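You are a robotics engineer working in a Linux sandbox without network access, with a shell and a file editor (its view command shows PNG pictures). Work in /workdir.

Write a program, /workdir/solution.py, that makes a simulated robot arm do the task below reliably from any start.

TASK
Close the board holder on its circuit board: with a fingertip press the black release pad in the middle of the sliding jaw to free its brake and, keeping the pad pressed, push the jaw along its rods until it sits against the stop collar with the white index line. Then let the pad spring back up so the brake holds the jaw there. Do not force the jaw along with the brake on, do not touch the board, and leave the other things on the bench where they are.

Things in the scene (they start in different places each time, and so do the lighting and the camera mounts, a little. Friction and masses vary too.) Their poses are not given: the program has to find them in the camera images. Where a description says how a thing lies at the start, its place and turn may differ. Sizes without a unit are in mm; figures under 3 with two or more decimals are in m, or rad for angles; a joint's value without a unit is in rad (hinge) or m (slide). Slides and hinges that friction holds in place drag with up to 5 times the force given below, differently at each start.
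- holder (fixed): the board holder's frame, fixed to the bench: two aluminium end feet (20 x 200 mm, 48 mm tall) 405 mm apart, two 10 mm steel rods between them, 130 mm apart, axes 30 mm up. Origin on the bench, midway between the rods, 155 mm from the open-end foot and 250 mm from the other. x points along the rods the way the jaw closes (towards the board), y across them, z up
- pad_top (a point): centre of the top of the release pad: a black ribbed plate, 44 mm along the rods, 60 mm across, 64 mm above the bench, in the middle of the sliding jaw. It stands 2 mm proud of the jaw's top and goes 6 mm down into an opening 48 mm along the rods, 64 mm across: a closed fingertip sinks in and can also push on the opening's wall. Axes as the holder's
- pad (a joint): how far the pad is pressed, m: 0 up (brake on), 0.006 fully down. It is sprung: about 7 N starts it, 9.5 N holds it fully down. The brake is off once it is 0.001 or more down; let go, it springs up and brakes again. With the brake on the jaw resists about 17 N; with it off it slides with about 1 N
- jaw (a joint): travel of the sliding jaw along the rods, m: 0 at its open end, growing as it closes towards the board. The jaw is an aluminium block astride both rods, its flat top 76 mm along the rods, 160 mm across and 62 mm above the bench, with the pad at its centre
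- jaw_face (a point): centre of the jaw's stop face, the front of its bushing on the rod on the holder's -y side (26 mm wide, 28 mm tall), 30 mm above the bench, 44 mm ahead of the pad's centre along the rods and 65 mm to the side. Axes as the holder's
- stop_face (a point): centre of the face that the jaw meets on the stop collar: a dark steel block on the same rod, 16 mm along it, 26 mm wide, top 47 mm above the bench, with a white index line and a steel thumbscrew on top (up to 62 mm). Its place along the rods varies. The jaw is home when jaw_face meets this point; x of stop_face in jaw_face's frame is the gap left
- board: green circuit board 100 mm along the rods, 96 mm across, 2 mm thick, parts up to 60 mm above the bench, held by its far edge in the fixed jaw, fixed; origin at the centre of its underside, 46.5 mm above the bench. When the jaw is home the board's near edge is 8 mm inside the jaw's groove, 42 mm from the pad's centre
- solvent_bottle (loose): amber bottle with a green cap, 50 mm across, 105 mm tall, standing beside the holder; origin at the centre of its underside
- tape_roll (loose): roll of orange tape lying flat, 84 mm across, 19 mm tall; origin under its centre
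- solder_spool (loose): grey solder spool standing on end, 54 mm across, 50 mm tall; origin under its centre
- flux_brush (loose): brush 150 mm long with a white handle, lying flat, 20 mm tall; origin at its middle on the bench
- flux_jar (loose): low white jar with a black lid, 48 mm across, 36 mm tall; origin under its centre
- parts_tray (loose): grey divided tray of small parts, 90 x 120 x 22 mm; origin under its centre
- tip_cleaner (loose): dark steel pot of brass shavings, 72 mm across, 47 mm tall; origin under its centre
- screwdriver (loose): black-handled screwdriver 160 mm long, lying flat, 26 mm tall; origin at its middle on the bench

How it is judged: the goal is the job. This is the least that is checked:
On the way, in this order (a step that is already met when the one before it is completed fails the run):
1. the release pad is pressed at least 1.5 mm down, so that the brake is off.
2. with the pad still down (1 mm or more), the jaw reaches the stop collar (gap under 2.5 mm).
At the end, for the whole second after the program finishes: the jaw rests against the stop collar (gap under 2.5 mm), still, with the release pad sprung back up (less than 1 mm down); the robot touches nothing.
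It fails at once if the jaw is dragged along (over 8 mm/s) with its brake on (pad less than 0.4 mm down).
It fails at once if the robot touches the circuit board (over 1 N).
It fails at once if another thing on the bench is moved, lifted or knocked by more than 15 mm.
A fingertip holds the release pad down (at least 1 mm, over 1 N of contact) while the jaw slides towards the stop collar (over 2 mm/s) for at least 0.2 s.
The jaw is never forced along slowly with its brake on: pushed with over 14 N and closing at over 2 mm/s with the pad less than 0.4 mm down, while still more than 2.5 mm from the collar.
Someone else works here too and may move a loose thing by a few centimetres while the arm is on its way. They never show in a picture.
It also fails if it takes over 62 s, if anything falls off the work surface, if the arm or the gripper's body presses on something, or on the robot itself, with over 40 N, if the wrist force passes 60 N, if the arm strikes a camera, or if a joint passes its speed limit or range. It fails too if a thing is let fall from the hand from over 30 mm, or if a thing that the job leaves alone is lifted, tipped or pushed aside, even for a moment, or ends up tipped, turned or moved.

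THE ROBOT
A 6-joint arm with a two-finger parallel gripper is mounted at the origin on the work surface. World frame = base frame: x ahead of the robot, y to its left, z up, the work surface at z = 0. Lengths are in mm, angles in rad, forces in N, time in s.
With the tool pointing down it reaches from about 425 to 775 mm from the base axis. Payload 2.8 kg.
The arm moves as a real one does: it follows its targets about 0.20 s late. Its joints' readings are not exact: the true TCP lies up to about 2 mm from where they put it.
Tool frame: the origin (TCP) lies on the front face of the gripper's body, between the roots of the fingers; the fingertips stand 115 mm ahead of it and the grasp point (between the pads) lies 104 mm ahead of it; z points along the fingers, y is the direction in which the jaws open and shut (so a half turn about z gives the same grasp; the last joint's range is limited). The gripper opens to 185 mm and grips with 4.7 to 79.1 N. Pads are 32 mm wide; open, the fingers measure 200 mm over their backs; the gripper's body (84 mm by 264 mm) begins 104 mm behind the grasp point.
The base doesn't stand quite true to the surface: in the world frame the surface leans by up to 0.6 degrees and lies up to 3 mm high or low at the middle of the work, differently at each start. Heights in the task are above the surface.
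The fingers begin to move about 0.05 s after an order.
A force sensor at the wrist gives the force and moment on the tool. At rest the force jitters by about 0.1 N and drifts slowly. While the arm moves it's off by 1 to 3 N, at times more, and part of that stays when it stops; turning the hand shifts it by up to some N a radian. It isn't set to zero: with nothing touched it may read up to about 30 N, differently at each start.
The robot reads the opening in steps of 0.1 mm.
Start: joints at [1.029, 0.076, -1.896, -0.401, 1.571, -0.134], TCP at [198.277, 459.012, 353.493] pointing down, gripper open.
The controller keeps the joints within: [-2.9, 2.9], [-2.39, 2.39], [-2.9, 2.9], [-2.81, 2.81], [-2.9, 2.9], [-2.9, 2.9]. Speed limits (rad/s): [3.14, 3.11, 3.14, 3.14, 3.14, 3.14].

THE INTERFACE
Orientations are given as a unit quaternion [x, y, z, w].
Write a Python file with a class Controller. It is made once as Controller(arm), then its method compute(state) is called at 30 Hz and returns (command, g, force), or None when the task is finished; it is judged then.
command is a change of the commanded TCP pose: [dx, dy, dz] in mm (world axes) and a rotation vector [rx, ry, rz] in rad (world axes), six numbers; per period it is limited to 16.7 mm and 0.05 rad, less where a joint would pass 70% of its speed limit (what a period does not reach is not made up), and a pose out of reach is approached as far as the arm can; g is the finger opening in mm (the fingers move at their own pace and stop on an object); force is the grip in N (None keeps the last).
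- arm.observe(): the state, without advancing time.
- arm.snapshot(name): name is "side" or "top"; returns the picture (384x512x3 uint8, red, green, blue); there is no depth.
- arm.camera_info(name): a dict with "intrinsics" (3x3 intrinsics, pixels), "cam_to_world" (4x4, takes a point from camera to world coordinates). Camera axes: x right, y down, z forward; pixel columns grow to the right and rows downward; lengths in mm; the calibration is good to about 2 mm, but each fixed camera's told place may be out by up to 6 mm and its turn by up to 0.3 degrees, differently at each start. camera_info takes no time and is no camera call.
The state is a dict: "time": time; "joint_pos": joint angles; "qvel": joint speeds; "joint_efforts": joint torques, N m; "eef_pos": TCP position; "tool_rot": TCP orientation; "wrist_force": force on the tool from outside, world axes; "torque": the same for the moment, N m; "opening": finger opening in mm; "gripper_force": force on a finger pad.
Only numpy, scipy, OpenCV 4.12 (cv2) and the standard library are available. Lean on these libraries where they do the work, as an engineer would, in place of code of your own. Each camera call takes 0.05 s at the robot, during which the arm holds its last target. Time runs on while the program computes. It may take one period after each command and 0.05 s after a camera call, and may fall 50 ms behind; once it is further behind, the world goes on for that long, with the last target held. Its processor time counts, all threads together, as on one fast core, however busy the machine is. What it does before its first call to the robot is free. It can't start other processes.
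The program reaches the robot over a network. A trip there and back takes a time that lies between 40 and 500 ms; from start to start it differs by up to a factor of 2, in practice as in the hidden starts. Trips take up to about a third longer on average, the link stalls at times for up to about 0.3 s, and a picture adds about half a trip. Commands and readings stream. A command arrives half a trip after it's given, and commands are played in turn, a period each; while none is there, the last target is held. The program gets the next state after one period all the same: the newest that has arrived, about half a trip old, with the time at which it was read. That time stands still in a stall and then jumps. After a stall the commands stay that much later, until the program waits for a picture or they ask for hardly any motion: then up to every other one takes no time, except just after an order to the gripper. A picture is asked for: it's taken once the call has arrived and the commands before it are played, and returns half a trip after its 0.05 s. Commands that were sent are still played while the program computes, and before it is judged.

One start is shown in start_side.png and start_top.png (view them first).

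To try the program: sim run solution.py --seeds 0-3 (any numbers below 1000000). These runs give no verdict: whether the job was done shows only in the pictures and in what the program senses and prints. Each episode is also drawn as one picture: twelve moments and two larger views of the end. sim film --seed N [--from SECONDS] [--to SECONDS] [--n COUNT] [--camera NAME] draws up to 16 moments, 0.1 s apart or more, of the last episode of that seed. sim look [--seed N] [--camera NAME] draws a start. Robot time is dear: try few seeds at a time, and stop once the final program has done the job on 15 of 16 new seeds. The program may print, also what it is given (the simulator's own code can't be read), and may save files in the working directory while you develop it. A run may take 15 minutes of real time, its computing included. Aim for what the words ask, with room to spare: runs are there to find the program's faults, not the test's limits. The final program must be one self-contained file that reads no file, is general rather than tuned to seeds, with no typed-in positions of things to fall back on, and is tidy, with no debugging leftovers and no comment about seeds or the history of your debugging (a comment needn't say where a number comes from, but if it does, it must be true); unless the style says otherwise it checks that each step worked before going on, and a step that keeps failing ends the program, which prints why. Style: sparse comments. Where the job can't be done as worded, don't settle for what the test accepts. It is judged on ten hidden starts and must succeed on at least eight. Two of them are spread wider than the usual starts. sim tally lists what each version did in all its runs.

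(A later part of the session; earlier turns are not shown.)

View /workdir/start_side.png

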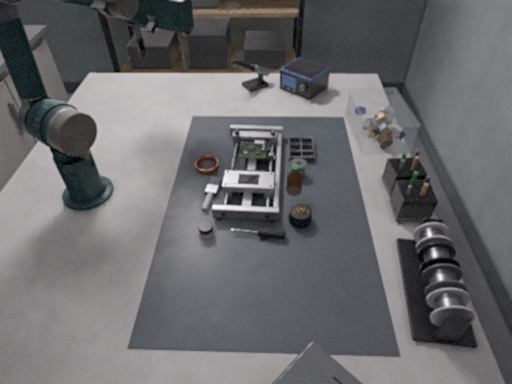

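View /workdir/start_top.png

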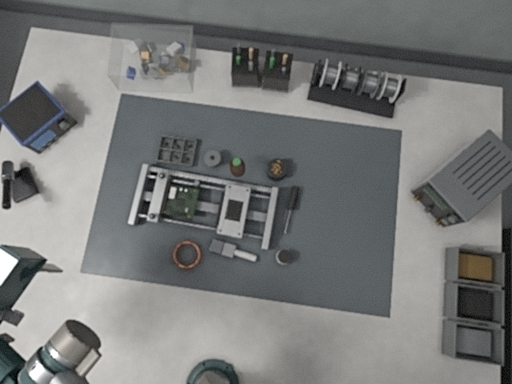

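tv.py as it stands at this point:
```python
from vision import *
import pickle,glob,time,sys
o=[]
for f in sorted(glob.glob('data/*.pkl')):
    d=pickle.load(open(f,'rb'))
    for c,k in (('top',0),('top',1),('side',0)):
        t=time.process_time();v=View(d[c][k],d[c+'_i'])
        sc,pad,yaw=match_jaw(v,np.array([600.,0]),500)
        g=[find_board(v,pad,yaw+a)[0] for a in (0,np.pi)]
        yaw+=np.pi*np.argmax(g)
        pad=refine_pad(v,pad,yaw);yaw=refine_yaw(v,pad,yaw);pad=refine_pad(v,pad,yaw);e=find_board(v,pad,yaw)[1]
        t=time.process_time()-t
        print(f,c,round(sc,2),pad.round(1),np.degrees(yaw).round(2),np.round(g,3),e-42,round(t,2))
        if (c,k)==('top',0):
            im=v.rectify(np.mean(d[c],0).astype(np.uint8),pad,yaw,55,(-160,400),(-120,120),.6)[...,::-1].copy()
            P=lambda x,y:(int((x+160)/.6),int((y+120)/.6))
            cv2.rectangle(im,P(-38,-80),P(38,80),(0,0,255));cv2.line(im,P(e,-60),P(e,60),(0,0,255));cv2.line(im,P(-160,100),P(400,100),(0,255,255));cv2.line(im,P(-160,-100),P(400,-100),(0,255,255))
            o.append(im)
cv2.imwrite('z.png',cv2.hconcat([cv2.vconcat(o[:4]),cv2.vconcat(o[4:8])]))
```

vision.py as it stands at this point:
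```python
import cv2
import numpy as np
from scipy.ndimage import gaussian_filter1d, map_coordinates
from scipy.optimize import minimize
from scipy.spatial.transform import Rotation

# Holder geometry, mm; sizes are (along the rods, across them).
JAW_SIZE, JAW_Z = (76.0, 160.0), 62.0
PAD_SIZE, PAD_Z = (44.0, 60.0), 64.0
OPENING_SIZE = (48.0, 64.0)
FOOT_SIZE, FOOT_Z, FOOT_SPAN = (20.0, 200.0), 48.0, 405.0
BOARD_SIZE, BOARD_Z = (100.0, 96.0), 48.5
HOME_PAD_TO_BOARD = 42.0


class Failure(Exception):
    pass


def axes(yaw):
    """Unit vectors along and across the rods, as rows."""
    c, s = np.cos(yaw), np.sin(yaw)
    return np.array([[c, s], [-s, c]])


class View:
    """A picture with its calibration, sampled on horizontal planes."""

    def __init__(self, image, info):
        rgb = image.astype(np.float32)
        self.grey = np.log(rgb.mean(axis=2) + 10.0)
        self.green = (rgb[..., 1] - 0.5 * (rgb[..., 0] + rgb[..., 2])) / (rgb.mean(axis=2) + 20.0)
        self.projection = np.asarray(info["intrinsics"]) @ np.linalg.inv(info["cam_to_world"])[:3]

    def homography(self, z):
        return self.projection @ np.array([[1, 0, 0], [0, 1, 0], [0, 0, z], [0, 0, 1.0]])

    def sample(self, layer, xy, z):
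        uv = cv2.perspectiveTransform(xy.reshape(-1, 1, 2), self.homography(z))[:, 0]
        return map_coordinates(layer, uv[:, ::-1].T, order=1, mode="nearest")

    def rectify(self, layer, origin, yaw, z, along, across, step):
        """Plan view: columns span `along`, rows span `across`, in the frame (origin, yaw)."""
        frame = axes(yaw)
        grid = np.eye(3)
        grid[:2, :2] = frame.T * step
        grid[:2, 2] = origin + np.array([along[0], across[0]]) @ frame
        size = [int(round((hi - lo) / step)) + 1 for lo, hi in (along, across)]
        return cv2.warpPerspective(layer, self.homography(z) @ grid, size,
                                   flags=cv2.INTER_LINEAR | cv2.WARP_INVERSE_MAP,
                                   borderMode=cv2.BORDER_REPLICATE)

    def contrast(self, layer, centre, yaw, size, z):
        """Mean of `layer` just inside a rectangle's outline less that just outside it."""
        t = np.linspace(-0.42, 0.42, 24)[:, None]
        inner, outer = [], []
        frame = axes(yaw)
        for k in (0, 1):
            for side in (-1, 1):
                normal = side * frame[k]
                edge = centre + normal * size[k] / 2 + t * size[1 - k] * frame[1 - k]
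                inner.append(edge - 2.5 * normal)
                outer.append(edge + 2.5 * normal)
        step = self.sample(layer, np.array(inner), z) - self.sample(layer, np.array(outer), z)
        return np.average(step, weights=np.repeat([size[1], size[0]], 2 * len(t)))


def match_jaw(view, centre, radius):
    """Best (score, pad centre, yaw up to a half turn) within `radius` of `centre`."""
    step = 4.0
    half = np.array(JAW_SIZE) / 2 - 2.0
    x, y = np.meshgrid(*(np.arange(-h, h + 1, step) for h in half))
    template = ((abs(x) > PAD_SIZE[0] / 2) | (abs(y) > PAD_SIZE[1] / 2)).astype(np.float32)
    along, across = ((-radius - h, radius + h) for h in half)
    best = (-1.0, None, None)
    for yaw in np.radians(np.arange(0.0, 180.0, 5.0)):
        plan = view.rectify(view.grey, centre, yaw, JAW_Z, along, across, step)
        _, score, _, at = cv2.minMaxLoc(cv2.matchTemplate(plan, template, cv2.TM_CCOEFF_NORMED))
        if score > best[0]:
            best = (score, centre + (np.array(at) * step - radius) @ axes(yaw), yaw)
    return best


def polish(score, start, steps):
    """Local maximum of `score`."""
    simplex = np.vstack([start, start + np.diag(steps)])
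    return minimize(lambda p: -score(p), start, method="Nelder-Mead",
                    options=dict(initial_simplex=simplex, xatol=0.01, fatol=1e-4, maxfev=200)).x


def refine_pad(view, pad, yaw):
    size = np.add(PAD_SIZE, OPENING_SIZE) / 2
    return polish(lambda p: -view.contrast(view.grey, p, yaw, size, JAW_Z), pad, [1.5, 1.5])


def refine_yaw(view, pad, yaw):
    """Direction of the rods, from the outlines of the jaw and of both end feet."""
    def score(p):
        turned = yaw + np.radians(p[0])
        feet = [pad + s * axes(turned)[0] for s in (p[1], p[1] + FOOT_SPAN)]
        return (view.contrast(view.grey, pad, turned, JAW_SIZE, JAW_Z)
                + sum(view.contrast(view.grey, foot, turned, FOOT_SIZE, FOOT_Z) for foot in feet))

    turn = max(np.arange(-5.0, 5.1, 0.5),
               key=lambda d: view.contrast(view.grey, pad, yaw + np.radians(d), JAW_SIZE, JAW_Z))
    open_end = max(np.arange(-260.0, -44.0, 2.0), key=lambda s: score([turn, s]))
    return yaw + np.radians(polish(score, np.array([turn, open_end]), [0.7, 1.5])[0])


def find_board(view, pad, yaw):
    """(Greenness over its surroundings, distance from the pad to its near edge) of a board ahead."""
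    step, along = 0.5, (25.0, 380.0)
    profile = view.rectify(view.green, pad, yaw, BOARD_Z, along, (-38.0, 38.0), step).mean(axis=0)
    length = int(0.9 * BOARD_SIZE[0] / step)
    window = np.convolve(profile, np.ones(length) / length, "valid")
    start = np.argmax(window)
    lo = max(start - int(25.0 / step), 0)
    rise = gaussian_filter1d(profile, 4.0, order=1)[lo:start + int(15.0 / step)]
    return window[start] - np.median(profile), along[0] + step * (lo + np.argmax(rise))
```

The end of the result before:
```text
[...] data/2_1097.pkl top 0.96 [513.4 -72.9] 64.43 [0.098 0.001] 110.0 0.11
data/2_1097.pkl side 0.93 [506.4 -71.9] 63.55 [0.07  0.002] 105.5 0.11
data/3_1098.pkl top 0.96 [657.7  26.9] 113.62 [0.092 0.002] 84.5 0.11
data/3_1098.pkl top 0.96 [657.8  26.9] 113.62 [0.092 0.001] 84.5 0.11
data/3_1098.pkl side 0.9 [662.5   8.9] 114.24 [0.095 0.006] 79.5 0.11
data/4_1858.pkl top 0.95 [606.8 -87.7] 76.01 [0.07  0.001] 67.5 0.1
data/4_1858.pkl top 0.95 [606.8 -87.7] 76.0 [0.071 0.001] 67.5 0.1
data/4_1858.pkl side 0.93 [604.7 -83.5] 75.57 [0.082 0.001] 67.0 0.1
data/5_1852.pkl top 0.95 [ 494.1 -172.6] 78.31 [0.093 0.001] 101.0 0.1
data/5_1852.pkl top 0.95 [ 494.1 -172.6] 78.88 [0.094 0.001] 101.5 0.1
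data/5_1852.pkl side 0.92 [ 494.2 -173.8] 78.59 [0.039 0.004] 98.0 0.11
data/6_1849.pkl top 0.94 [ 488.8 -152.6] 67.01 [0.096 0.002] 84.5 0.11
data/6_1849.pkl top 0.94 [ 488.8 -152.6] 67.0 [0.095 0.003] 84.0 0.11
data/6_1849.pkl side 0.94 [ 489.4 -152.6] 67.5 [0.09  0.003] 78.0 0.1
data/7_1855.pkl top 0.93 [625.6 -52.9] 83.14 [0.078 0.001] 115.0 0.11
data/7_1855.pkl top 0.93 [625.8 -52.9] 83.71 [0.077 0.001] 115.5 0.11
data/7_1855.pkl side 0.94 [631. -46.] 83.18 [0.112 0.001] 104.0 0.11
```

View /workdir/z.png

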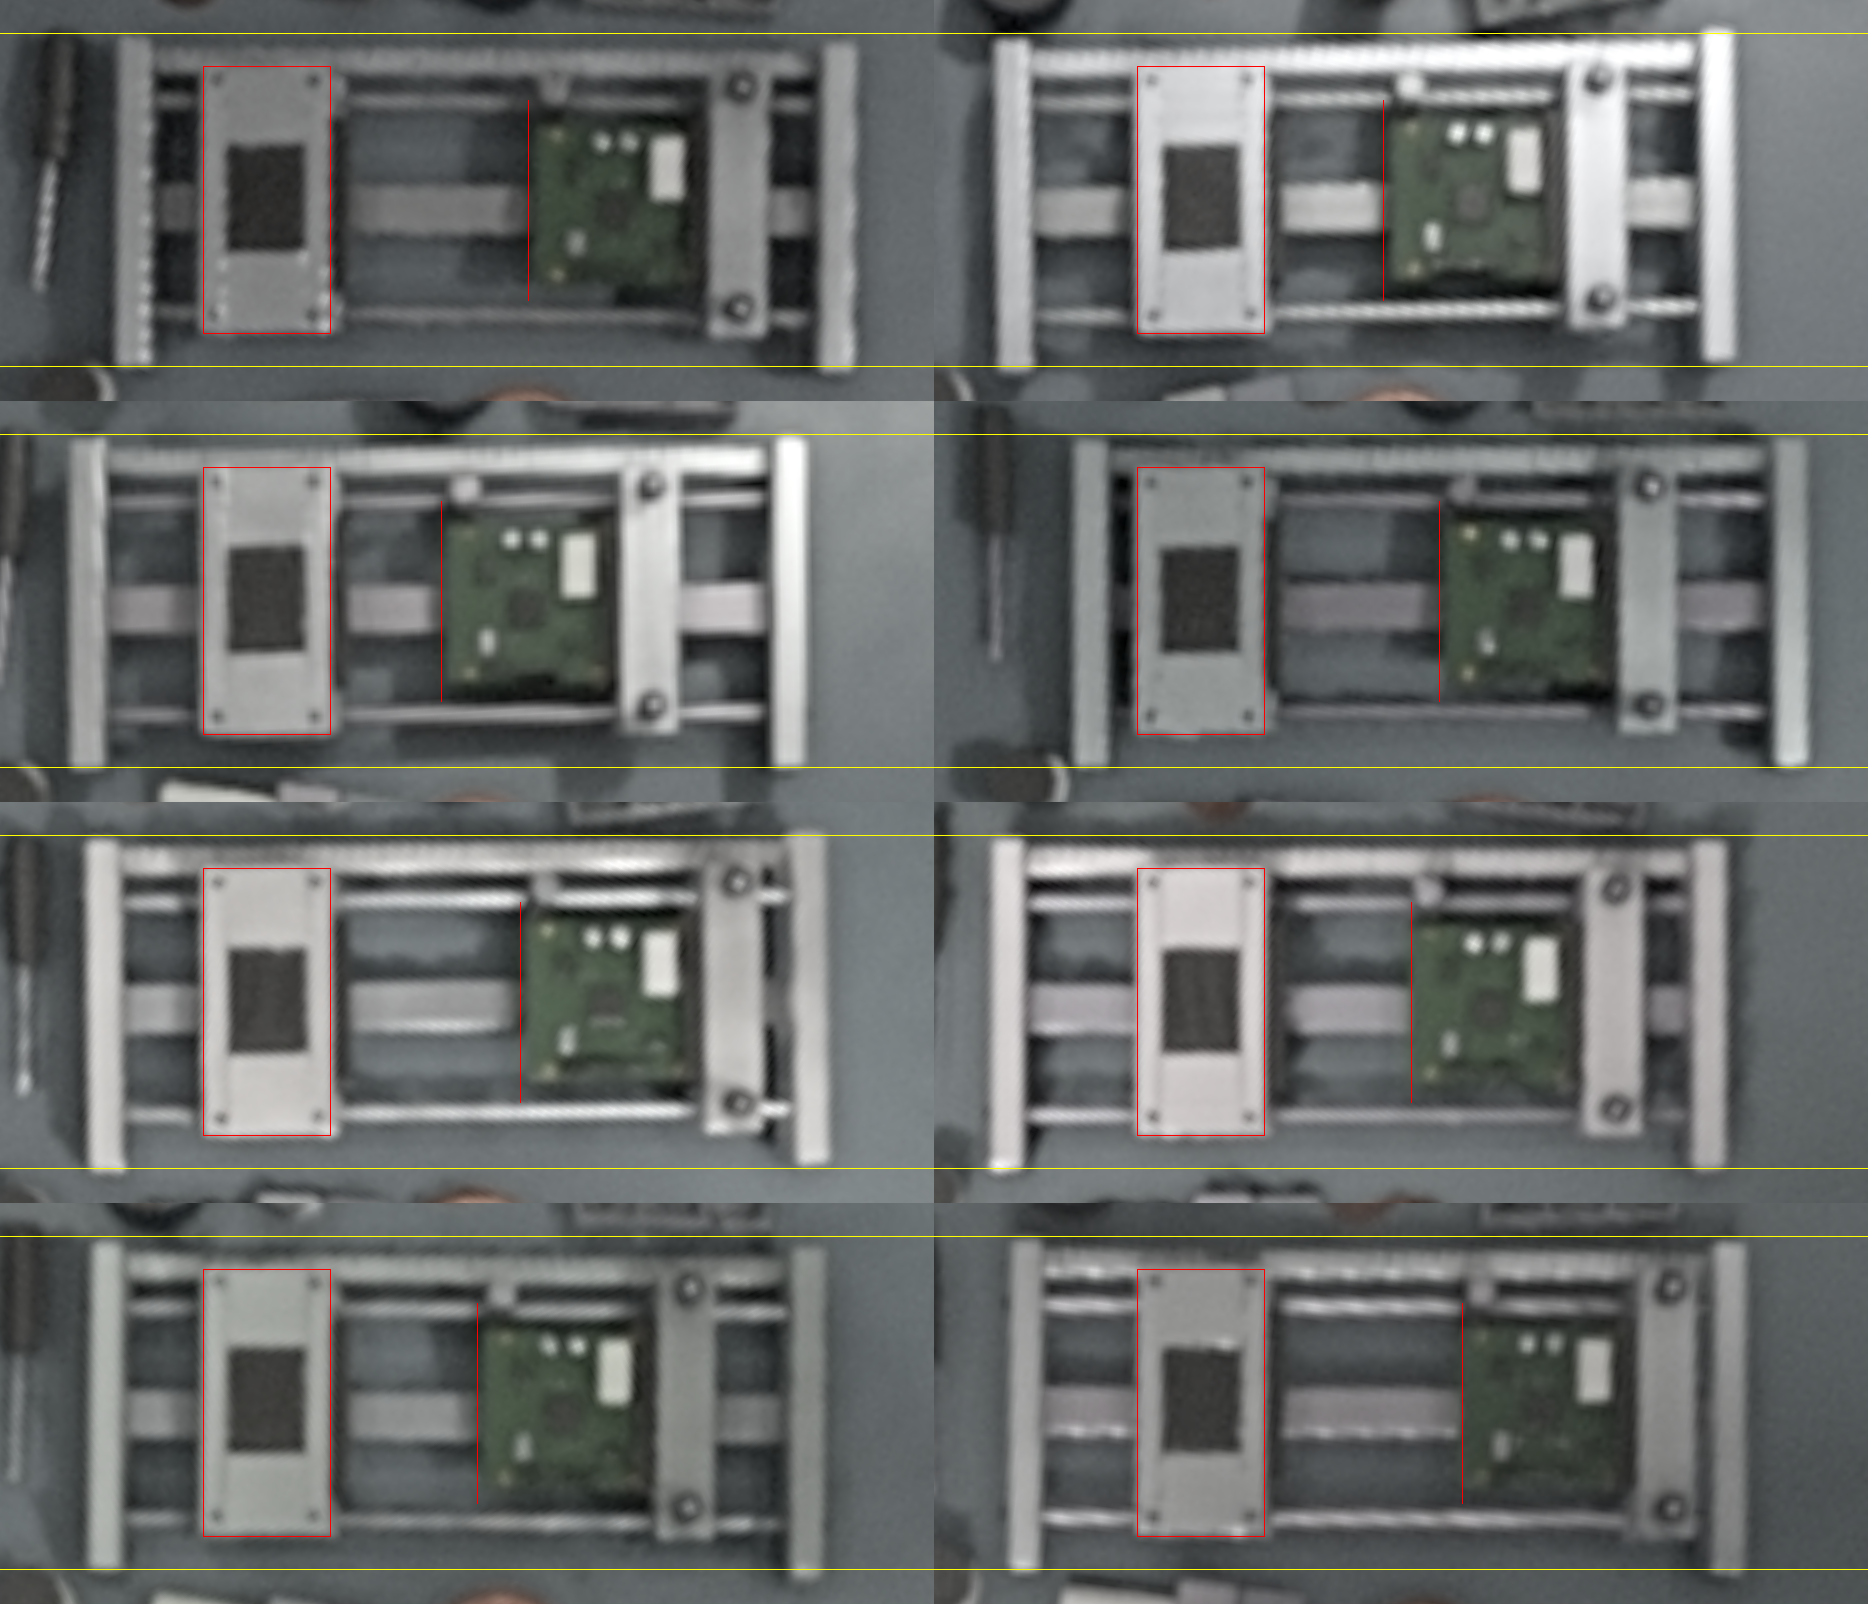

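```bash
cd /workdir; python3 - <<'E'
s=open('vision.py').read()
a=s.index('def refine_yaw');b=s.index('def find_board')
s=s[:a]+'''def refine_yaw(view, pad, yaw):
    """Direction of the rods: the one along which the holder's long edges add up most sharply."""
    def sharpness(turn):
        plan = view.rectify(view.grey, pad, yaw + turn, 40.0, (-40.0, 280.0), (-105.0, 105.0), 1.5)
        return np.sum(np.diff(plan.mean(axis=1)) ** 2)

    turns = np.radians(np.arange(-6.0, 6.01, 0.1))
    return yaw + turns[np.argmax(gaussian_filter1d([sharpness(t) for t in turns], 3.0))]


'''+s[b:]
s=s.replace("/ (rgb.mean(axis=2) + 20.0)","/ rgb.mean()")
open('vision.py','w').write(s)
E
python3 tv.py
cat vision.py > exp.py; cat >> exp.py <<'E'

import pickle
DT=1/30
class Controller:
    def __init__(s,arm):
        s.arm=arm; s.gen=s.run(); s.log=[]; s.ph=0
    def compute(s,st):
        s.st=st
        if not hasattr(s,'p'):
            s.p=np.array(st['eef_pos']); s.R=Rotation.from_quat(st['tool_rot'])
        s.log.append([s.ph,st['time'],*s.p,*st['eef_pos'],*st['wrist_force'],*st['torque'],st['opening']])
        c=next(s.gen,None)
        if c is None:
            pickle.dump((np.array(s.log),s.pad,s.yaw,s.tr),open('/workdir/log_%d.pkl'%s.pad[0],'wb')); return None
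        return c,0.0,40.0
    def to(s,p,R=None):
        d=np.r_[p-s.p,(R*s.R.inv()).as_rotvec() if R is not None else np.zeros(3)]
        s.p=np.array(p); s.R=R if R is not None else s.R
        return d
    def wait(s,t):
        for _ in range(int(t/DT)): yield np.zeros(6)
    def line(s,q,T):
        p=s.p.copy(); n=int(T/DT)
        for u in np.arange(1,n+1)/n: yield s.to(p+(q-p)*u*u*(3-2*u))
    def run(s):
        v=View(s.arm.snapshot('top'),s.arm.camera_info('top'))
        sc,pad,yaw=match_jaw(v,np.array([600.,0]),500)
        yaw+=np.pi*np.argmax([find_board(v,pad,yaw+a)[0] for a in (0,np.pi)])
        pad=refine_pad(v,pad,yaw);yaw=refine_yaw(v,pad,yaw);pad=refine_pad(v,pad,yaw);tr=find_board(v,pad,yaw)[1]-42
        s.pad,s.yaw,s.tr=pad,yaw,tr; print(pad,np.degrees(yaw),tr)
        R1=Rotation.from_euler('xz',[np.pi,yaw-np.pi/2]); R0=s.R; rv=(R1*R0.inv()).as_rotvec()
        pol=lambda p:np.array([np.hypot(*p[:2]),np.arctan2(p[1],p[0]),p[2]])
        a,b=pol(s.p),pol(np.r_[pad,300])
        for u in np.arange(1,91)/90:
            u=u*u*(3-2*u); r,t,z=a+(b-a)*u
            yield s.to(np.array([r*np.cos(t),r*np.sin(t),z]),Rotation.from_rotvec(rv*u)*R0)
        yield from s.line(np.r_[pad,115+64+10],1.5)
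        yield from s.wait(1.5)
        s.ph=1;f0=np.array(s.st['wrist_force']); F=lambda:s.st['wrist_force']-f0
        while F()[2]<14 and s.p[2]>115+48: yield s.to(s.p-[0,0,1.5*DT])
        s.ph=2;yield from s.wait(1.5)
        while F()[2]>15: yield s.to(s.p+[0,0,.3*DT])
        yield from s.wait(1)
        s.ph=3;d=np.r_[axes(yaw)[0],0];p0=s.p.copy()
        yield from s.line(p0+d*(tr-6),tr/20)
        s.ph=4
        while F()@d<20 and (s.p-p0)@d<tr+35: yield s.to(s.p+d*1.5*DT)
        s.ph=5;yield from s.wait(1.5)
        while F()@d>8: yield s.to(s.p-d*.5*DT)
        s.ph=6;yield from s.line(s.p+[0,0,15],2)
        yield from s.line(s.p+[0,0,100],1)
        yield from s.wait(1)
E
sim run exp.py --seeds 0-1
cat > pl.py <<'E'
import pickle,sys,numpy as np,glob
for f in sys.argv[2:]:
    L,pad,yaw,tr=pickle.load(open(f,'rb'));d=np.array([[np.cos(yaw),np.sin(yaw),0],[-np.sin(yaw),np.cos(yaw),0],[0,0,1]])
    i0=np.argmax(L[:,0]>0);o=np.r_[pad,115+64];print(f,tr)
    for r in L[i0::int(sys.argv[1])]:
        print(int(r[0]),'%.2f'%r[1],*['%.2f'%x for x in d@(r[2:5]-o)],'|',*['%.2f'%x for x in d@(r[5:8]-o)],'|',*['%.1f'%x for x in d@(r[8:11]-L[i0,8:11])])
E
python3 pl.py 10 log_*.pkl
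```

```text
data/0_1101.pkl top 0.94 [ 513.1 -243.8] 68.0 [0.064 0.008] 118.5 0.1
data/0_1101.pkl top 0.94 [ 512.9 -243.8] 68.0 [0.065 0.008] 118.0 0.09
data/0_1101.pkl side 0.92 [ 512.5 -243.3] 68.6 [0.031 0.003] 118.5 0.09
data/1_1099.pkl top 0.95 [584.2 -84.1] 94.1 [0.061 0.001] 65.5 0.08
data/1_1099.pkl top 0.95 [584.2 -84.2] 94.1 [0.061 0.001] 66.0 0.09
data/1_1099.pkl side 0.9 [585.9 -87.5] 94.4 [0.071 0.003] 64.0 0.09
data/2_1097.pkl top 0.96 [513.4 -72.9] 63.7 [0.072 0.001] 114.0 0.09
data/2_1097.pkl top 0.96 [513.4 -72.9] 63.7 [0.072 0.001] 114.0 0.09
data/2_1097.pkl side 0.93 [506.4 -71.8] 64.1 [0.069 0.008] 110.5 0.09
data/3_1098.pkl top 0.96 [657.7  27. ] 113.9 [0.059 0.001] 87.0 0.09
data/3_1098.pkl top 0.96 [657.8  26.9] 113.9 [0.06  0.001] 87.5 0.09
data/3_1098.pkl side 0.9 [662.5   8.8] 113.8 [0.066 0.007] 87.5 0.09
data/4_1858.pkl top 0.95 [606.8 -87.8] 74.8 [0.052 0.001] 72.0 0.09
data/4_1858.pkl top 0.95 [606.8 -87.8] 74.8 [0.053 0.001] 72.0 0.09
data/4_1858.pkl side 0.93 [604.7 -83.5] 75.7 [0.066 0.001] 75.5 0.09
data/5_1852.pkl top 0.95 [ 494.1 -172.5] 78.0 [0.062 0.003] 104.5 0.09
data/5_1852.pkl top 0.95 [ 494.  -172.5] 78.0 [0.061 0.004] 104.0 0.09
data/5_1852.pkl side 0.92 [ 494.2 -173.8] 79.0 [0.048 0.008] 107.5 0.09
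data/6_1849.pkl top 0.94 [ 488.8 -152.6] 67.1 [0.075 0.003] 84.0 0.09
data/6_1849.pkl top 0.94 [ 488.8 -152.6] 67.1 [0.075 0.003] 83.0 0.09
data/6_1849.pkl side 0.94 [ 489.4 -152.6] 67.5 [0.071 0.004] 82.5 0.09
data/7_1855.pkl top 0.93 [625.6 -52.9] 83.2 [0.05  0.001] 114.5 0.09
data/7_1855.pkl top 0.93 [625.8 -52.9] 83.2 [0.049 0.001] 115.0 0.09
data/7_1855.pkl side 0.94 [631. -46.] 82.9 [0.068 0.001] 112.0 0.09
seed 0: stopped at 54.20 s: the force at the wrist passed 60 N (54.2 s, 0.1 s of it while the program computed)
  peaks (forces smoothed over 0.04 s; joint_speed as a share of its limit): {'wrist_N': 60.04, 'joint_speed': 0.2}
  printed:
    [513.40435884 -72.88589723] 63.69999999999998 114.0
seed 1: stopped at 62.00 s: out of time (62.0 s, 0.09 s of it while the program computed)
  peaks (forces smoothed over 0.04 s; joint_speed as a share of its limit): {'wrist_N': 58.81, 'joint_speed': 0.17}
  printed:
    [657.72053358  26.95451301] 113.89999999999998 87.0
seed 0 drawn, picture: /workdir/pics/film_10_0.png
seed 1 drawn, picture: /workdir/pics/film_10_1.png
2 run
Traceback (most recent call last):
  File "/workdir/pl.py", line 3, in <module>
    L,pad,yaw,tr=pickle.load(open(f,'rb'));d=np.array([[np.cos(yaw),np.sin(yaw),0],[-np.sin(yaw),np.cos(yaw),0],[0,0,1]])
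                             ~~~~^^^^^^^^
FileNotFoundError: [Errno 2] No such file or directory: 'log_*.pkl'
```

View /workdir/pics/film_10_0.png

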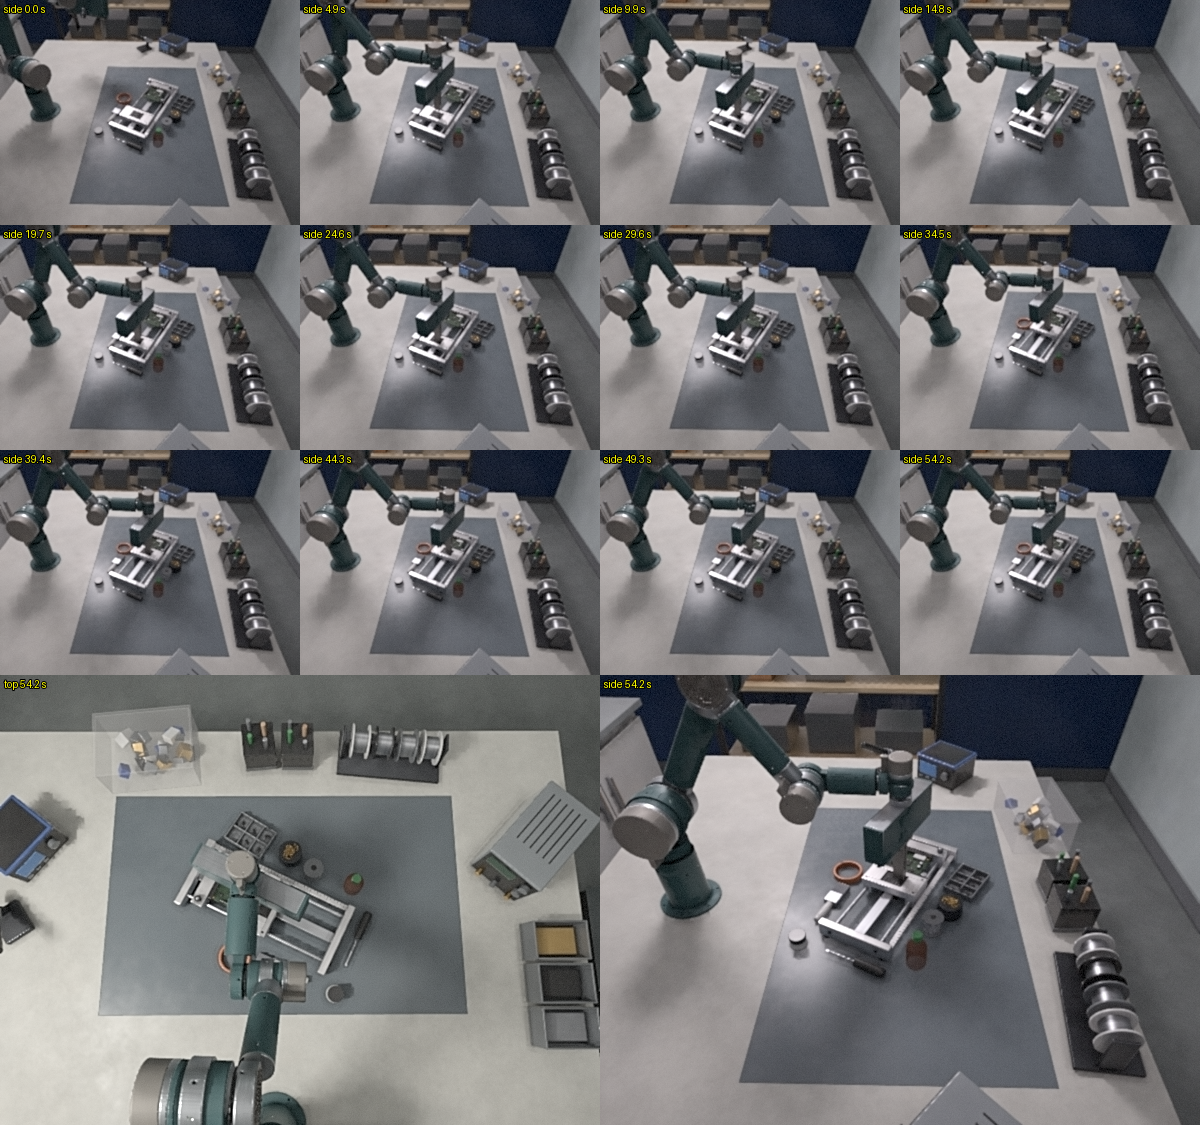

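```bash
cd /workdir; python3 - <<'E'
s=open('exp.py').read()
s=s.replace("        if c is None:\n","        if s.ph and len(s.log)%30==0: pickle.dump((np.array(s.log),s.pad,s.yaw,s.tr),open('/workdir/log_%d.pkl'%s.pad[0],'wb'))\n        if c is None:\n")
s=s.replace("s.p+[0,0,.3*DT]","s.p+[0,0,.5*DT]").replace("F()@d<20","F()@d<15").replace("tr-6","tr-3")
open('exp.py','w').write(s)
E
sim run exp.py --seeds 0; python3 pl.py 8 log_*.pkl
```

```text
seed 0: stopped at 49.06 s: the force at the wrist passed 60 N (49.06 s, 0.1 s of it while the program computed)
  peaks (forces smoothed over 0.04 s; joint_speed as a share of its limit): {'wrist_N': 60.37, 'joint_speed': 0.2}
  printed:
    [513.40435884 -72.88589723] 63.69999999999998 114.0
seed 0 drawn, picture: /workdir/pics/film_11_0.png
1 run
log_513.pkl 114.0
1 6.42 0.00 0.00 9.95 | 0.21 -0.03 10.78 | 0.0 0.0 0.0
1 6.63 0.00 0.00 9.55 | 0.21 -0.03 10.78 | 0.1 0.0 0.1
1 6.95 0.00 0.00 9.15 | 0.21 -0.06 10.58 | 0.0 0.2 0.3
1 7.20 0.00 0.00 8.75 | 0.22 -0.02 10.19 | 0.1 0.2 0.2
1 7.49 0.00 0.00 8.35 | 0.21 -0.03 9.75 | 0.0 -0.0 0.3
1 7.75 0.00 0.00 7.95 | 0.21 -0.03 9.38 | 0.1 0.0 0.2
1 8.02 0.00 0.00 7.55 | 0.21 -0.04 8.97 | -0.0 -0.2 0.2
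1 8.27 0.00 0.00 7.15 | 0.22 -0.03 8.60 | 0.1 -0.1 0.3
1 8.54 0.00 0.00 6.75 | 0.21 -0.03 8.22 | 0.0 -0.1 0.3
1 8.81 0.00 0.00 6.35 | 0.20 -0.03 7.78 | -0.0 -0.1 0.2
1 9.08 0.00 0.00 5.95 | 0.22 -0.02 7.34 | -0.3 0.1 0.4
1 9.36 0.00 0.00 5.55 | 0.22 -0.03 6.94 | 0.0 0.0 0.4
1 9.61 0.00 0.00 5.15 | 0.21 -0.03 6.61 | -0.1 -0.2 0.5
1 9.89 0.00 0.00 4.75 | 0.21 -0.03 6.16 | -0.4 0.1 0.3
1 10.15 0.00 0.00 4.35 | 0.28 -0.00 5.76 | 0.0 -0.0 0.4
1 10.38 0.00 0.00 3.95 | 0.29 -0.02 5.44 | -0.2 -0.0 0.4
1 10.67 0.00 0.00 3.55 | 0.28 -0.02 5.03 | -0.1 -0.2 0.6
1 10.94 0.00 0.00 3.15 | 0.28 -0.01 4.59 | -0.1 -0.1 0.4
1 11.22 0.00 0.00 2.75 | 0.29 -0.02 4.19 | -0.1 0.0 0.3
1 11.49 0.00 0.00 2.35 | 0.28 -0.01 3.74 | -0.1 0.2 0.0
1 11.72 0.00 0.00 1.95 | 0.29 -0.01 3.41 | -0.2 0.0 0.3
1 11.97 0.00 0.00 1.55 | 0.29 -0.01 3.04 | -0.1 -0.2 0.1
1 12.24 0.00 0.00 1.15 | 0.28 -0.01 2.61 | 0.1 -0.0 0.1
1 12.55 0.00 0.00 0.75 | 0.29 -0.02 2.20 | 0.1 0.0 0.4
1 12.78 0.00 0.00 0.35 | 0.29 -0.03 1.95 | -0.3 2.0 3.4
1 13.07 0.00 0.00 -0.05 | 0.30 -0.04 1.63 | -0.7 3.9 6.6
1 13.34 0.00 0.00 -0.45 | 0.30 -0.03 1.24 | -0.9 4.2 6.8
1 13.62 0.00 0.00 -0.85 | 0.31 -0.04 0.84 | -0.9 4.5 6.9
1 13.88 0.00 0.00 -1.25 | 0.30 -0.05 0.43 | -1.0 4.5 7.0
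1 14.15 0.00 0.00 -1.65 | 0.31 -0.04 0.04 | -0.7 4.9 7.3
1 14.43 0.00 0.00 -2.05 | 0.30 -0.04 -0.36 | -0.9 4.8 7.4
1 14.62 0.00 0.00 -2.45 | 0.29 -0.04 -0.67 | -1.1 4.8 7.5
1 14.95 0.00 0.00 -2.85 | 0.30 -0.04 -1.15 | -0.9 5.0 7.6
1 15.21 0.00 0.00 -3.25 | 0.31 -0.04 -1.49 | -1.0 5.2 7.9
1 15.49 0.00 0.00 -3.65 | 0.31 -0.03 -1.92 | -1.0 5.3 8.1
1 15.74 0.00 0.00 -4.05 | 0.31 -0.03 -2.27 | -0.7 5.1 8.3
1 16.02 0.00 0.00 -4.45 | 0.31 -0.03 -2.71 | -0.8 5.6 8.4
1 16.29 0.00 0.00 -4.85 | 0.31 -0.03 -3.11 | -0.8 5.6 8.6
1 16.55 0.00 0.00 -5.25 | 0.31 -0.03 -3.49 | -0.6 5.9 8.7
1 16.82 0.00 0.00 -5.65 | 0.32 -0.04 -3.84 | -0.6 5.8 8.9
1 17.08 0.00 0.00 -6.05 | 0.32 -0.03 -4.07 | -1.6 9.7 14.8
2 17.32 0.00 0.00 -6.05 | 0.33 -0.03 -4.12 | -2.6 13.9 20.3
2 17.62 0.00 0.00 -6.05 | 0.32 -0.02 -4.16 | -3.3 16.6 23.9
2 17.84 0.00 0.00 -6.05 | 0.31 -0.01 -4.16 | -3.3 16.8 24.2
2 18.14 0.00 0.00 -6.05 | 0.32 -0.01 -4.16 | -3.4 16.8 24.4
2 18.38 0.00 0.00 -6.05 | 0.31 -0.01 -4.18 | -3.3 16.9 24.3
2 18.69 0.00 0.00 -6.00 | 0.31 -0.02 -4.15 | -3.4 16.9 24.3
2 18.93 0.00 0.00 -5.87 | 0.32 -0.01 -4.16 | -3.3 16.8 24.3
2 19.22 0.00 0.00 -5.73 | 0.32 -0.01 -4.16 | -3.3 16.8 24.3
2 19.46 0.00 0.00 -5.60 | 0.32 -0.00 -4.17 | -3.3 16.9 24.3
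2 19.74 0.00 0.00 -5.47 | 0.32 -0.01 -4.17 | -3.4 16.9 24.3
2 20.01 0.00 0.00 -5.33 | 0.31 -0.01 -4.16 | -3.3 16.9 24.2
2 20.27 0.00 0.00 -5.20 | 0.32 -0.00 -4.17 | -3.3 16.8 24.3
2 20.55 0.00 0.00 -5.07 | 0.32 -0.01 -4.16 | -3.3 16.8 24.3
2 20.81 0.00 0.00 -4.93 | 0.31 -0.02 -4.15 | -3.3 16.9 24.2
2 21.06 0.00 0.00 -4.80 | 0.32 -0.01 -4.16 | -3.3 16.8 24.3
2 21.31 0.00 0.00 -4.67 | 0.32 -0.01 -4.16 | -3.3 16.9 24.2
2 21.59 0.00 0.00 -4.53 | 0.31 -0.01 -4.17 | -3.3 16.8 24.2
2 21.89 0.00 0.00 -4.40 | 0.31 -0.01 -4.16 | -3.2 16.9 24.2
2 22.15 0.00 0.00 -4.27 | 0.31 -0.01 -4.17 | -3.2 16.9 24.2
2 22.42 0.00 0.00 -4.13 | 0.32 -0.01 -4.15 | -3.2 16.8 24.3
2 22.68 0.00 0.00 -4.00 | 0.31 0.00 -4.18 | -3.2 16.8 24.3
2 22.90 0.00 0.00 -3.87 | 0.31 -0.00 -4.18 | -3.0 15.8 25.1
2 23.20 0.00 0.00 -3.73 | 0.30 0.03 -4.14 | -2.1 12.0 20.9
2 23.46 0.00 0.00 -3.60 | 0.29 0.05 -4.13 | -1.6 9.8 19.2
2 23.75 0.00 0.00 -3.47 | 0.27 0.06 -4.09 | -1.1 7.4 16.5
2 23.98 0.00 0.00 -3.37 | 0.28 0.09 -4.07 | -0.7 5.2 14.5
2 24.06 0.00 0.00 -3.37 | 0.28 0.09 -4.05 | -0.5 4.5 13.7
2 24.49 0.00 0.00 -3.37 | 0.28 0.11 -4.03 | 0.1 1.9 11.3
2 24.81 0.00 0.00 -3.37 | 0.29 0.12 -4.03 | 0.1 1.9 11.2
3 25.09 0.18 -0.00 -3.37 | 0.28 0.12 -4.03 | 0.1 1.9 11.2
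3 25.35 1.56 -0.00 -3.37 | 0.28 0.11 -4.02 | 0.0 1.9 11.2
3 25.59 4.20 0.00 -3.37 | 0.27 0.12 -4.03 | -0.1 1.8 11.3
3 25.78 7.95 0.00 -3.37 | 0.27 0.12 -4.05 | -0.1 0.8 12.3
3 26.15 12.69 -0.00 -3.37 | 1.39 0.05 -3.94 | -3.7 -0.0 8.9
3 26.42 18.27 0.00 -3.37 | 3.86 0.10 -3.49 | -3.9 0.9 8.7
3 26.63 24.55 -0.00 -3.37 | 7.39 0.19 -2.82 | -3.4 2.8 8.6
3 26.92 31.41 -0.00 -3.37 | 12.97 0.19 -2.86 | -3.4 2.4 8.2
3 27.20 38.70 0.00 -3.37 | 19.39 0.18 -2.90 | -4.0 2.8 8.7
3 27.45 46.29 0.00 -3.37 | 25.20 0.18 -2.95 | -3.6 2.5 9.0
3 27.76 54.04 0.00 -3.37 | 33.24 0.16 -2.99 | -3.5 3.2 8.9
3 28.02 61.82 0.00 -3.37 | 40.48 0.15 -3.04 | -3.3 2.8 8.6
3 28.25 69.48 0.00 -3.37 | 47.21 0.15 -3.11 | -4.0 3.5 8.2
3 28.42 76.90 0.00 -3.37 | 52.07 0.15 -3.14 | -4.1 4.0 9.1
3 28.82 83.94 0.00 -3.37 | 63.61 0.15 -3.24 | -4.0 3.8 8.3
3 29.03 90.45 0.00 -3.37 | 68.85 0.14 -3.26 | -3.4 4.1 8.8
3 29.32 96.31 -0.00 -3.37 | 76.58 0.14 -3.31 | -3.7 3.7 9.3
3 29.59 101.38 0.00 -3.37 | 83.40 0.14 -3.36 | -3.6 5.1 8.6
3 29.88 105.52 0.00 -3.37 | 90.19 0.14 -3.43 | -3.5 4.5 8.6
3 30.11 108.59 0.00 -3.37 | 94.85 0.12 -3.44 | -4.0 5.0 9.1
3 30.43 110.46 0.00 -3.37 | 100.40 0.13 -3.47 | -3.6 4.7 8.6
4 30.68 111.05 0.00 -3.37 | 103.86 0.14 -3.52 | -3.7 5.3 9.2
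4 30.96 111.45 0.00 -3.37 | 106.40 0.14 -3.50 | -3.8 5.5 9.7
4 31.22 111.85 0.00 -3.37 | 107.69 0.14 -3.50 | -3.5 5.2 9.4
4 31.48 112.25 0.00 -3.37 | 108.35 0.13 -3.49 | -3.5 5.5 9.5
4 31.75 112.65 0.00 -3.37 | 108.74 0.13 -3.49 | -3.4 5.7 9.5
4 32.02 113.05 0.00 -3.37 | 109.18 0.13 -3.49 | -3.4 5.6 9.6
4 32.28 113.45 0.00 -3.37 | 109.46 0.13 -3.49 | -3.5 5.5 9.5
4 32.55 113.85 0.00 -3.37 | 109.95 0.13 -3.48 | -3.6 5.7 9.6
4 32.80 114.25 0.00 -3.37 | 110.35 0.13 -3.48 | -3.6 5.7 9.7
4 33.08 114.65 0.00 -3.37 | 110.75 0.14 -3.48 | -3.5 5.8 9.9
4 33.34 115.05 0.00 -3.37 | 111.18 0.13 -3.47 | -3.5 5.7 10.0
4 33.62 115.45 0.00 -3.37 | 111.61 0.13 -3.48 | -3.4 5.9 9.7
4 33.86 115.85 0.00 -3.37 | 111.96 0.13 -3.48 | -3.5 5.8 9.9
4 34.14 116.25 0.00 -3.37 | 112.39 0.14 -3.47 | -3.7 5.9 10.0
4 34.39 116.65 0.00 -3.37 | 112.76 0.13 -3.47 | -3.7 6.0 9.9
4 34.67 117.05 0.00 -3.37 | 113.17 0.14 -3.48 | -3.5 6.0 10.2
4 34.95 117.45 0.00 -3.37 | 113.56 0.13 -3.48 | -3.6 6.0 10.1
4 35.16 117.85 0.00 -3.37 | 113.93 0.13 -3.46 | -3.6 5.8 10.0
4 35.49 118.25 0.00 -3.37 | 114.28 0.13 -3.50 | -5.3 6.8 11.3
4 35.75 118.65 0.00 -3.37 | 114.34 0.08 -3.52 | -7.9 8.4 13.4
4 35.99 119.05 0.00 -3.37 | 114.45 0.07 -3.53 | -9.3 9.9 15.3
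4 36.25 119.45 0.00 -3.37 | 114.56 0.06 -3.56 | -11.0 11.5 17.4
4 36.55 119.85 0.00 -3.37 | 114.67 0.03 -3.57 | -12.8 13.2 19.5
4 36.77 120.25 0.00 -3.37 | 114.76 0.03 -3.60 | -14.2 14.7 21.2
4 37.06 120.65 0.00 -3.37 | 114.89 0.01 -3.62 | -16.1 16.3 23.3
4 37.31 121.05 0.00 -3.37 | 114.99 -0.02 -3.63 | -17.8 17.7 25.2
4 37.60 121.45 0.00 -3.37 | 115.11 -0.04 -3.63 | -19.8 19.6 27.3
4 37.88 121.85 0.00 -3.37 | 115.33 -0.12 -3.58 | -15.0 12.6 21.9
4 38.15 122.25 0.00 -3.37 | 116.58 -0.76 -3.45 | -8.2 3.5 10.9
4 38.38 122.65 0.00 -3.37 | 116.99 -0.86 -3.45 | -7.2 1.7 9.3
4 38.68 123.05 0.00 -3.37 | 117.53 -0.94 -3.35 | -6.7 1.4 8.8
4 38.91 123.45 0.00 -3.37 | 117.89 -1.00 -3.29 | -6.9 1.4 8.8
4 39.22 123.85 0.00 -3.37 | 118.30 -1.06 -3.21 | -6.6 1.9 8.8
4 39.42 124.25 0.00 -3.37 | 118.65 -1.14 -3.12 | -6.8 1.7 8.9
4 39.74 124.65 0.00 -3.37 | 119.19 -1.22 -3.02 | -6.7 1.6 8.8
4 40.01 125.05 0.00 -3.37 | 119.44 -1.27 -3.05 | -7.6 1.2 8.8
4 40.29 125.45 0.00 -3.37 | 119.80 -1.32 -3.03 | -6.9 1.2 8.7
4 40.56 125.85 0.00 -3.37 | 120.22 -1.36 -3.00 | -7.3 0.7 8.7
4 40.82 126.25 0.00 -3.37 | 120.62 -1.39 -2.98 | -7.6 0.7 8.8
4 41.08 126.65 0.00 -3.37 | 121.02 -1.42 -2.95 | -7.2 0.8 8.9
4 41.34 127.05 0.00 -3.37 | 121.41 -1.44 -2.92 | -7.0 0.5 8.7
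4 41.62 127.45 0.00 -3.37 | 121.82 -1.47 -2.92 | -7.2 0.5 8.6
4 41.86 127.85 0.00 -3.37 | 122.17 -1.49 -2.90 | -7.7 0.5 8.7
4 42.15 128.25 0.00 -3.37 | 122.60 -1.49 -2.90 | -7.4 0.1 8.6
4 42.40 128.65 0.00 -3.37 | 122.97 -1.51 -2.89 | -7.3 0.3 8.6
4 42.68 129.05 0.00 -3.37 | 123.38 -1.52 -2.87 | -7.6 -0.2 8.6
4 42.93 129.45 0.00 -3.37 | 123.78 -1.54 -2.87 | -7.2 0.3 8.7
4 43.19 129.85 0.00 -3.37 | 124.17 -1.54 -2.89 | -7.6 0.0 8.7
4 43.45 130.25 0.00 -3.37 | 124.57 -1.56 -2.84 | -7.0 0.3 8.7
4 43.76 130.65 0.00 -3.37 | 125.02 -1.57 -2.84 | -7.6 0.2 8.8
4 43.95 131.05 0.00 -3.37 | 125.34 -1.56 -2.84 | -7.0 0.2 8.7
4 44.28 131.45 0.00 -3.37 | 125.79 -1.57 -2.84 | -7.5 -0.2 8.5
4 44.56 131.85 0.00 -3.37 | 126.24 -1.57 -2.85 | -7.7 0.1 8.7
4 44.81 132.25 0.00 -3.37 | 126.35 -1.60 -2.90 | -9.7 1.4 10.5
4 45.08 132.65 0.00 -3.37 | 126.42 -1.65 -2.91 | -12.8 3.0 12.9
4 45.35 133.05 0.00 -3.37 | 126.49 -1.68 -2.95 | -14.9 4.8 15.1
4 45.56 133.45 0.00 -3.37 | 126.59 -1.69 -2.95 | -16.5 6.0 16.7
4 45.87 133.85 0.00 -3.37 | 126.68 -1.71 -3.00 | -18.2 7.5 18.4
4 46.13 134.25 0.00 -3.37 | 126.81 -1.73 -3.01 | -20.2 9.6 21.0
4 46.40 134.65 0.00 -3.37 | 126.93 -1.76 -3.02 | -21.9 11.1 22.9
4 46.68 135.05 0.00 -3.37 | 127.04 -1.78 -3.08 | -24.0 12.7 24.7
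4 46.94 135.45 0.00 -3.37 | 127.13 -1.79 -3.08 | -25.0 13.2 24.8
4 47.21 135.85 0.00 -3.37 | 127.24 -1.83 -3.15 | -27.4 15.9 28.7
4 47.48 136.25 0.00 -3.37 | 127.34 -1.83 -3.13 | -28.5 16.1 28.4
4 47.75 136.65 0.00 -3.37 | 127.45 -1.84 -3.15 | -31.1 19.4 32.2
4 47.99 137.05 0.00 -3.37 | 127.55 -1.85 -3.15 | -31.9 19.1 32.1
4 48.29 137.45 0.00 -3.37 | 127.65 -1.93 -3.28 | -34.2 21.2 35.0
```

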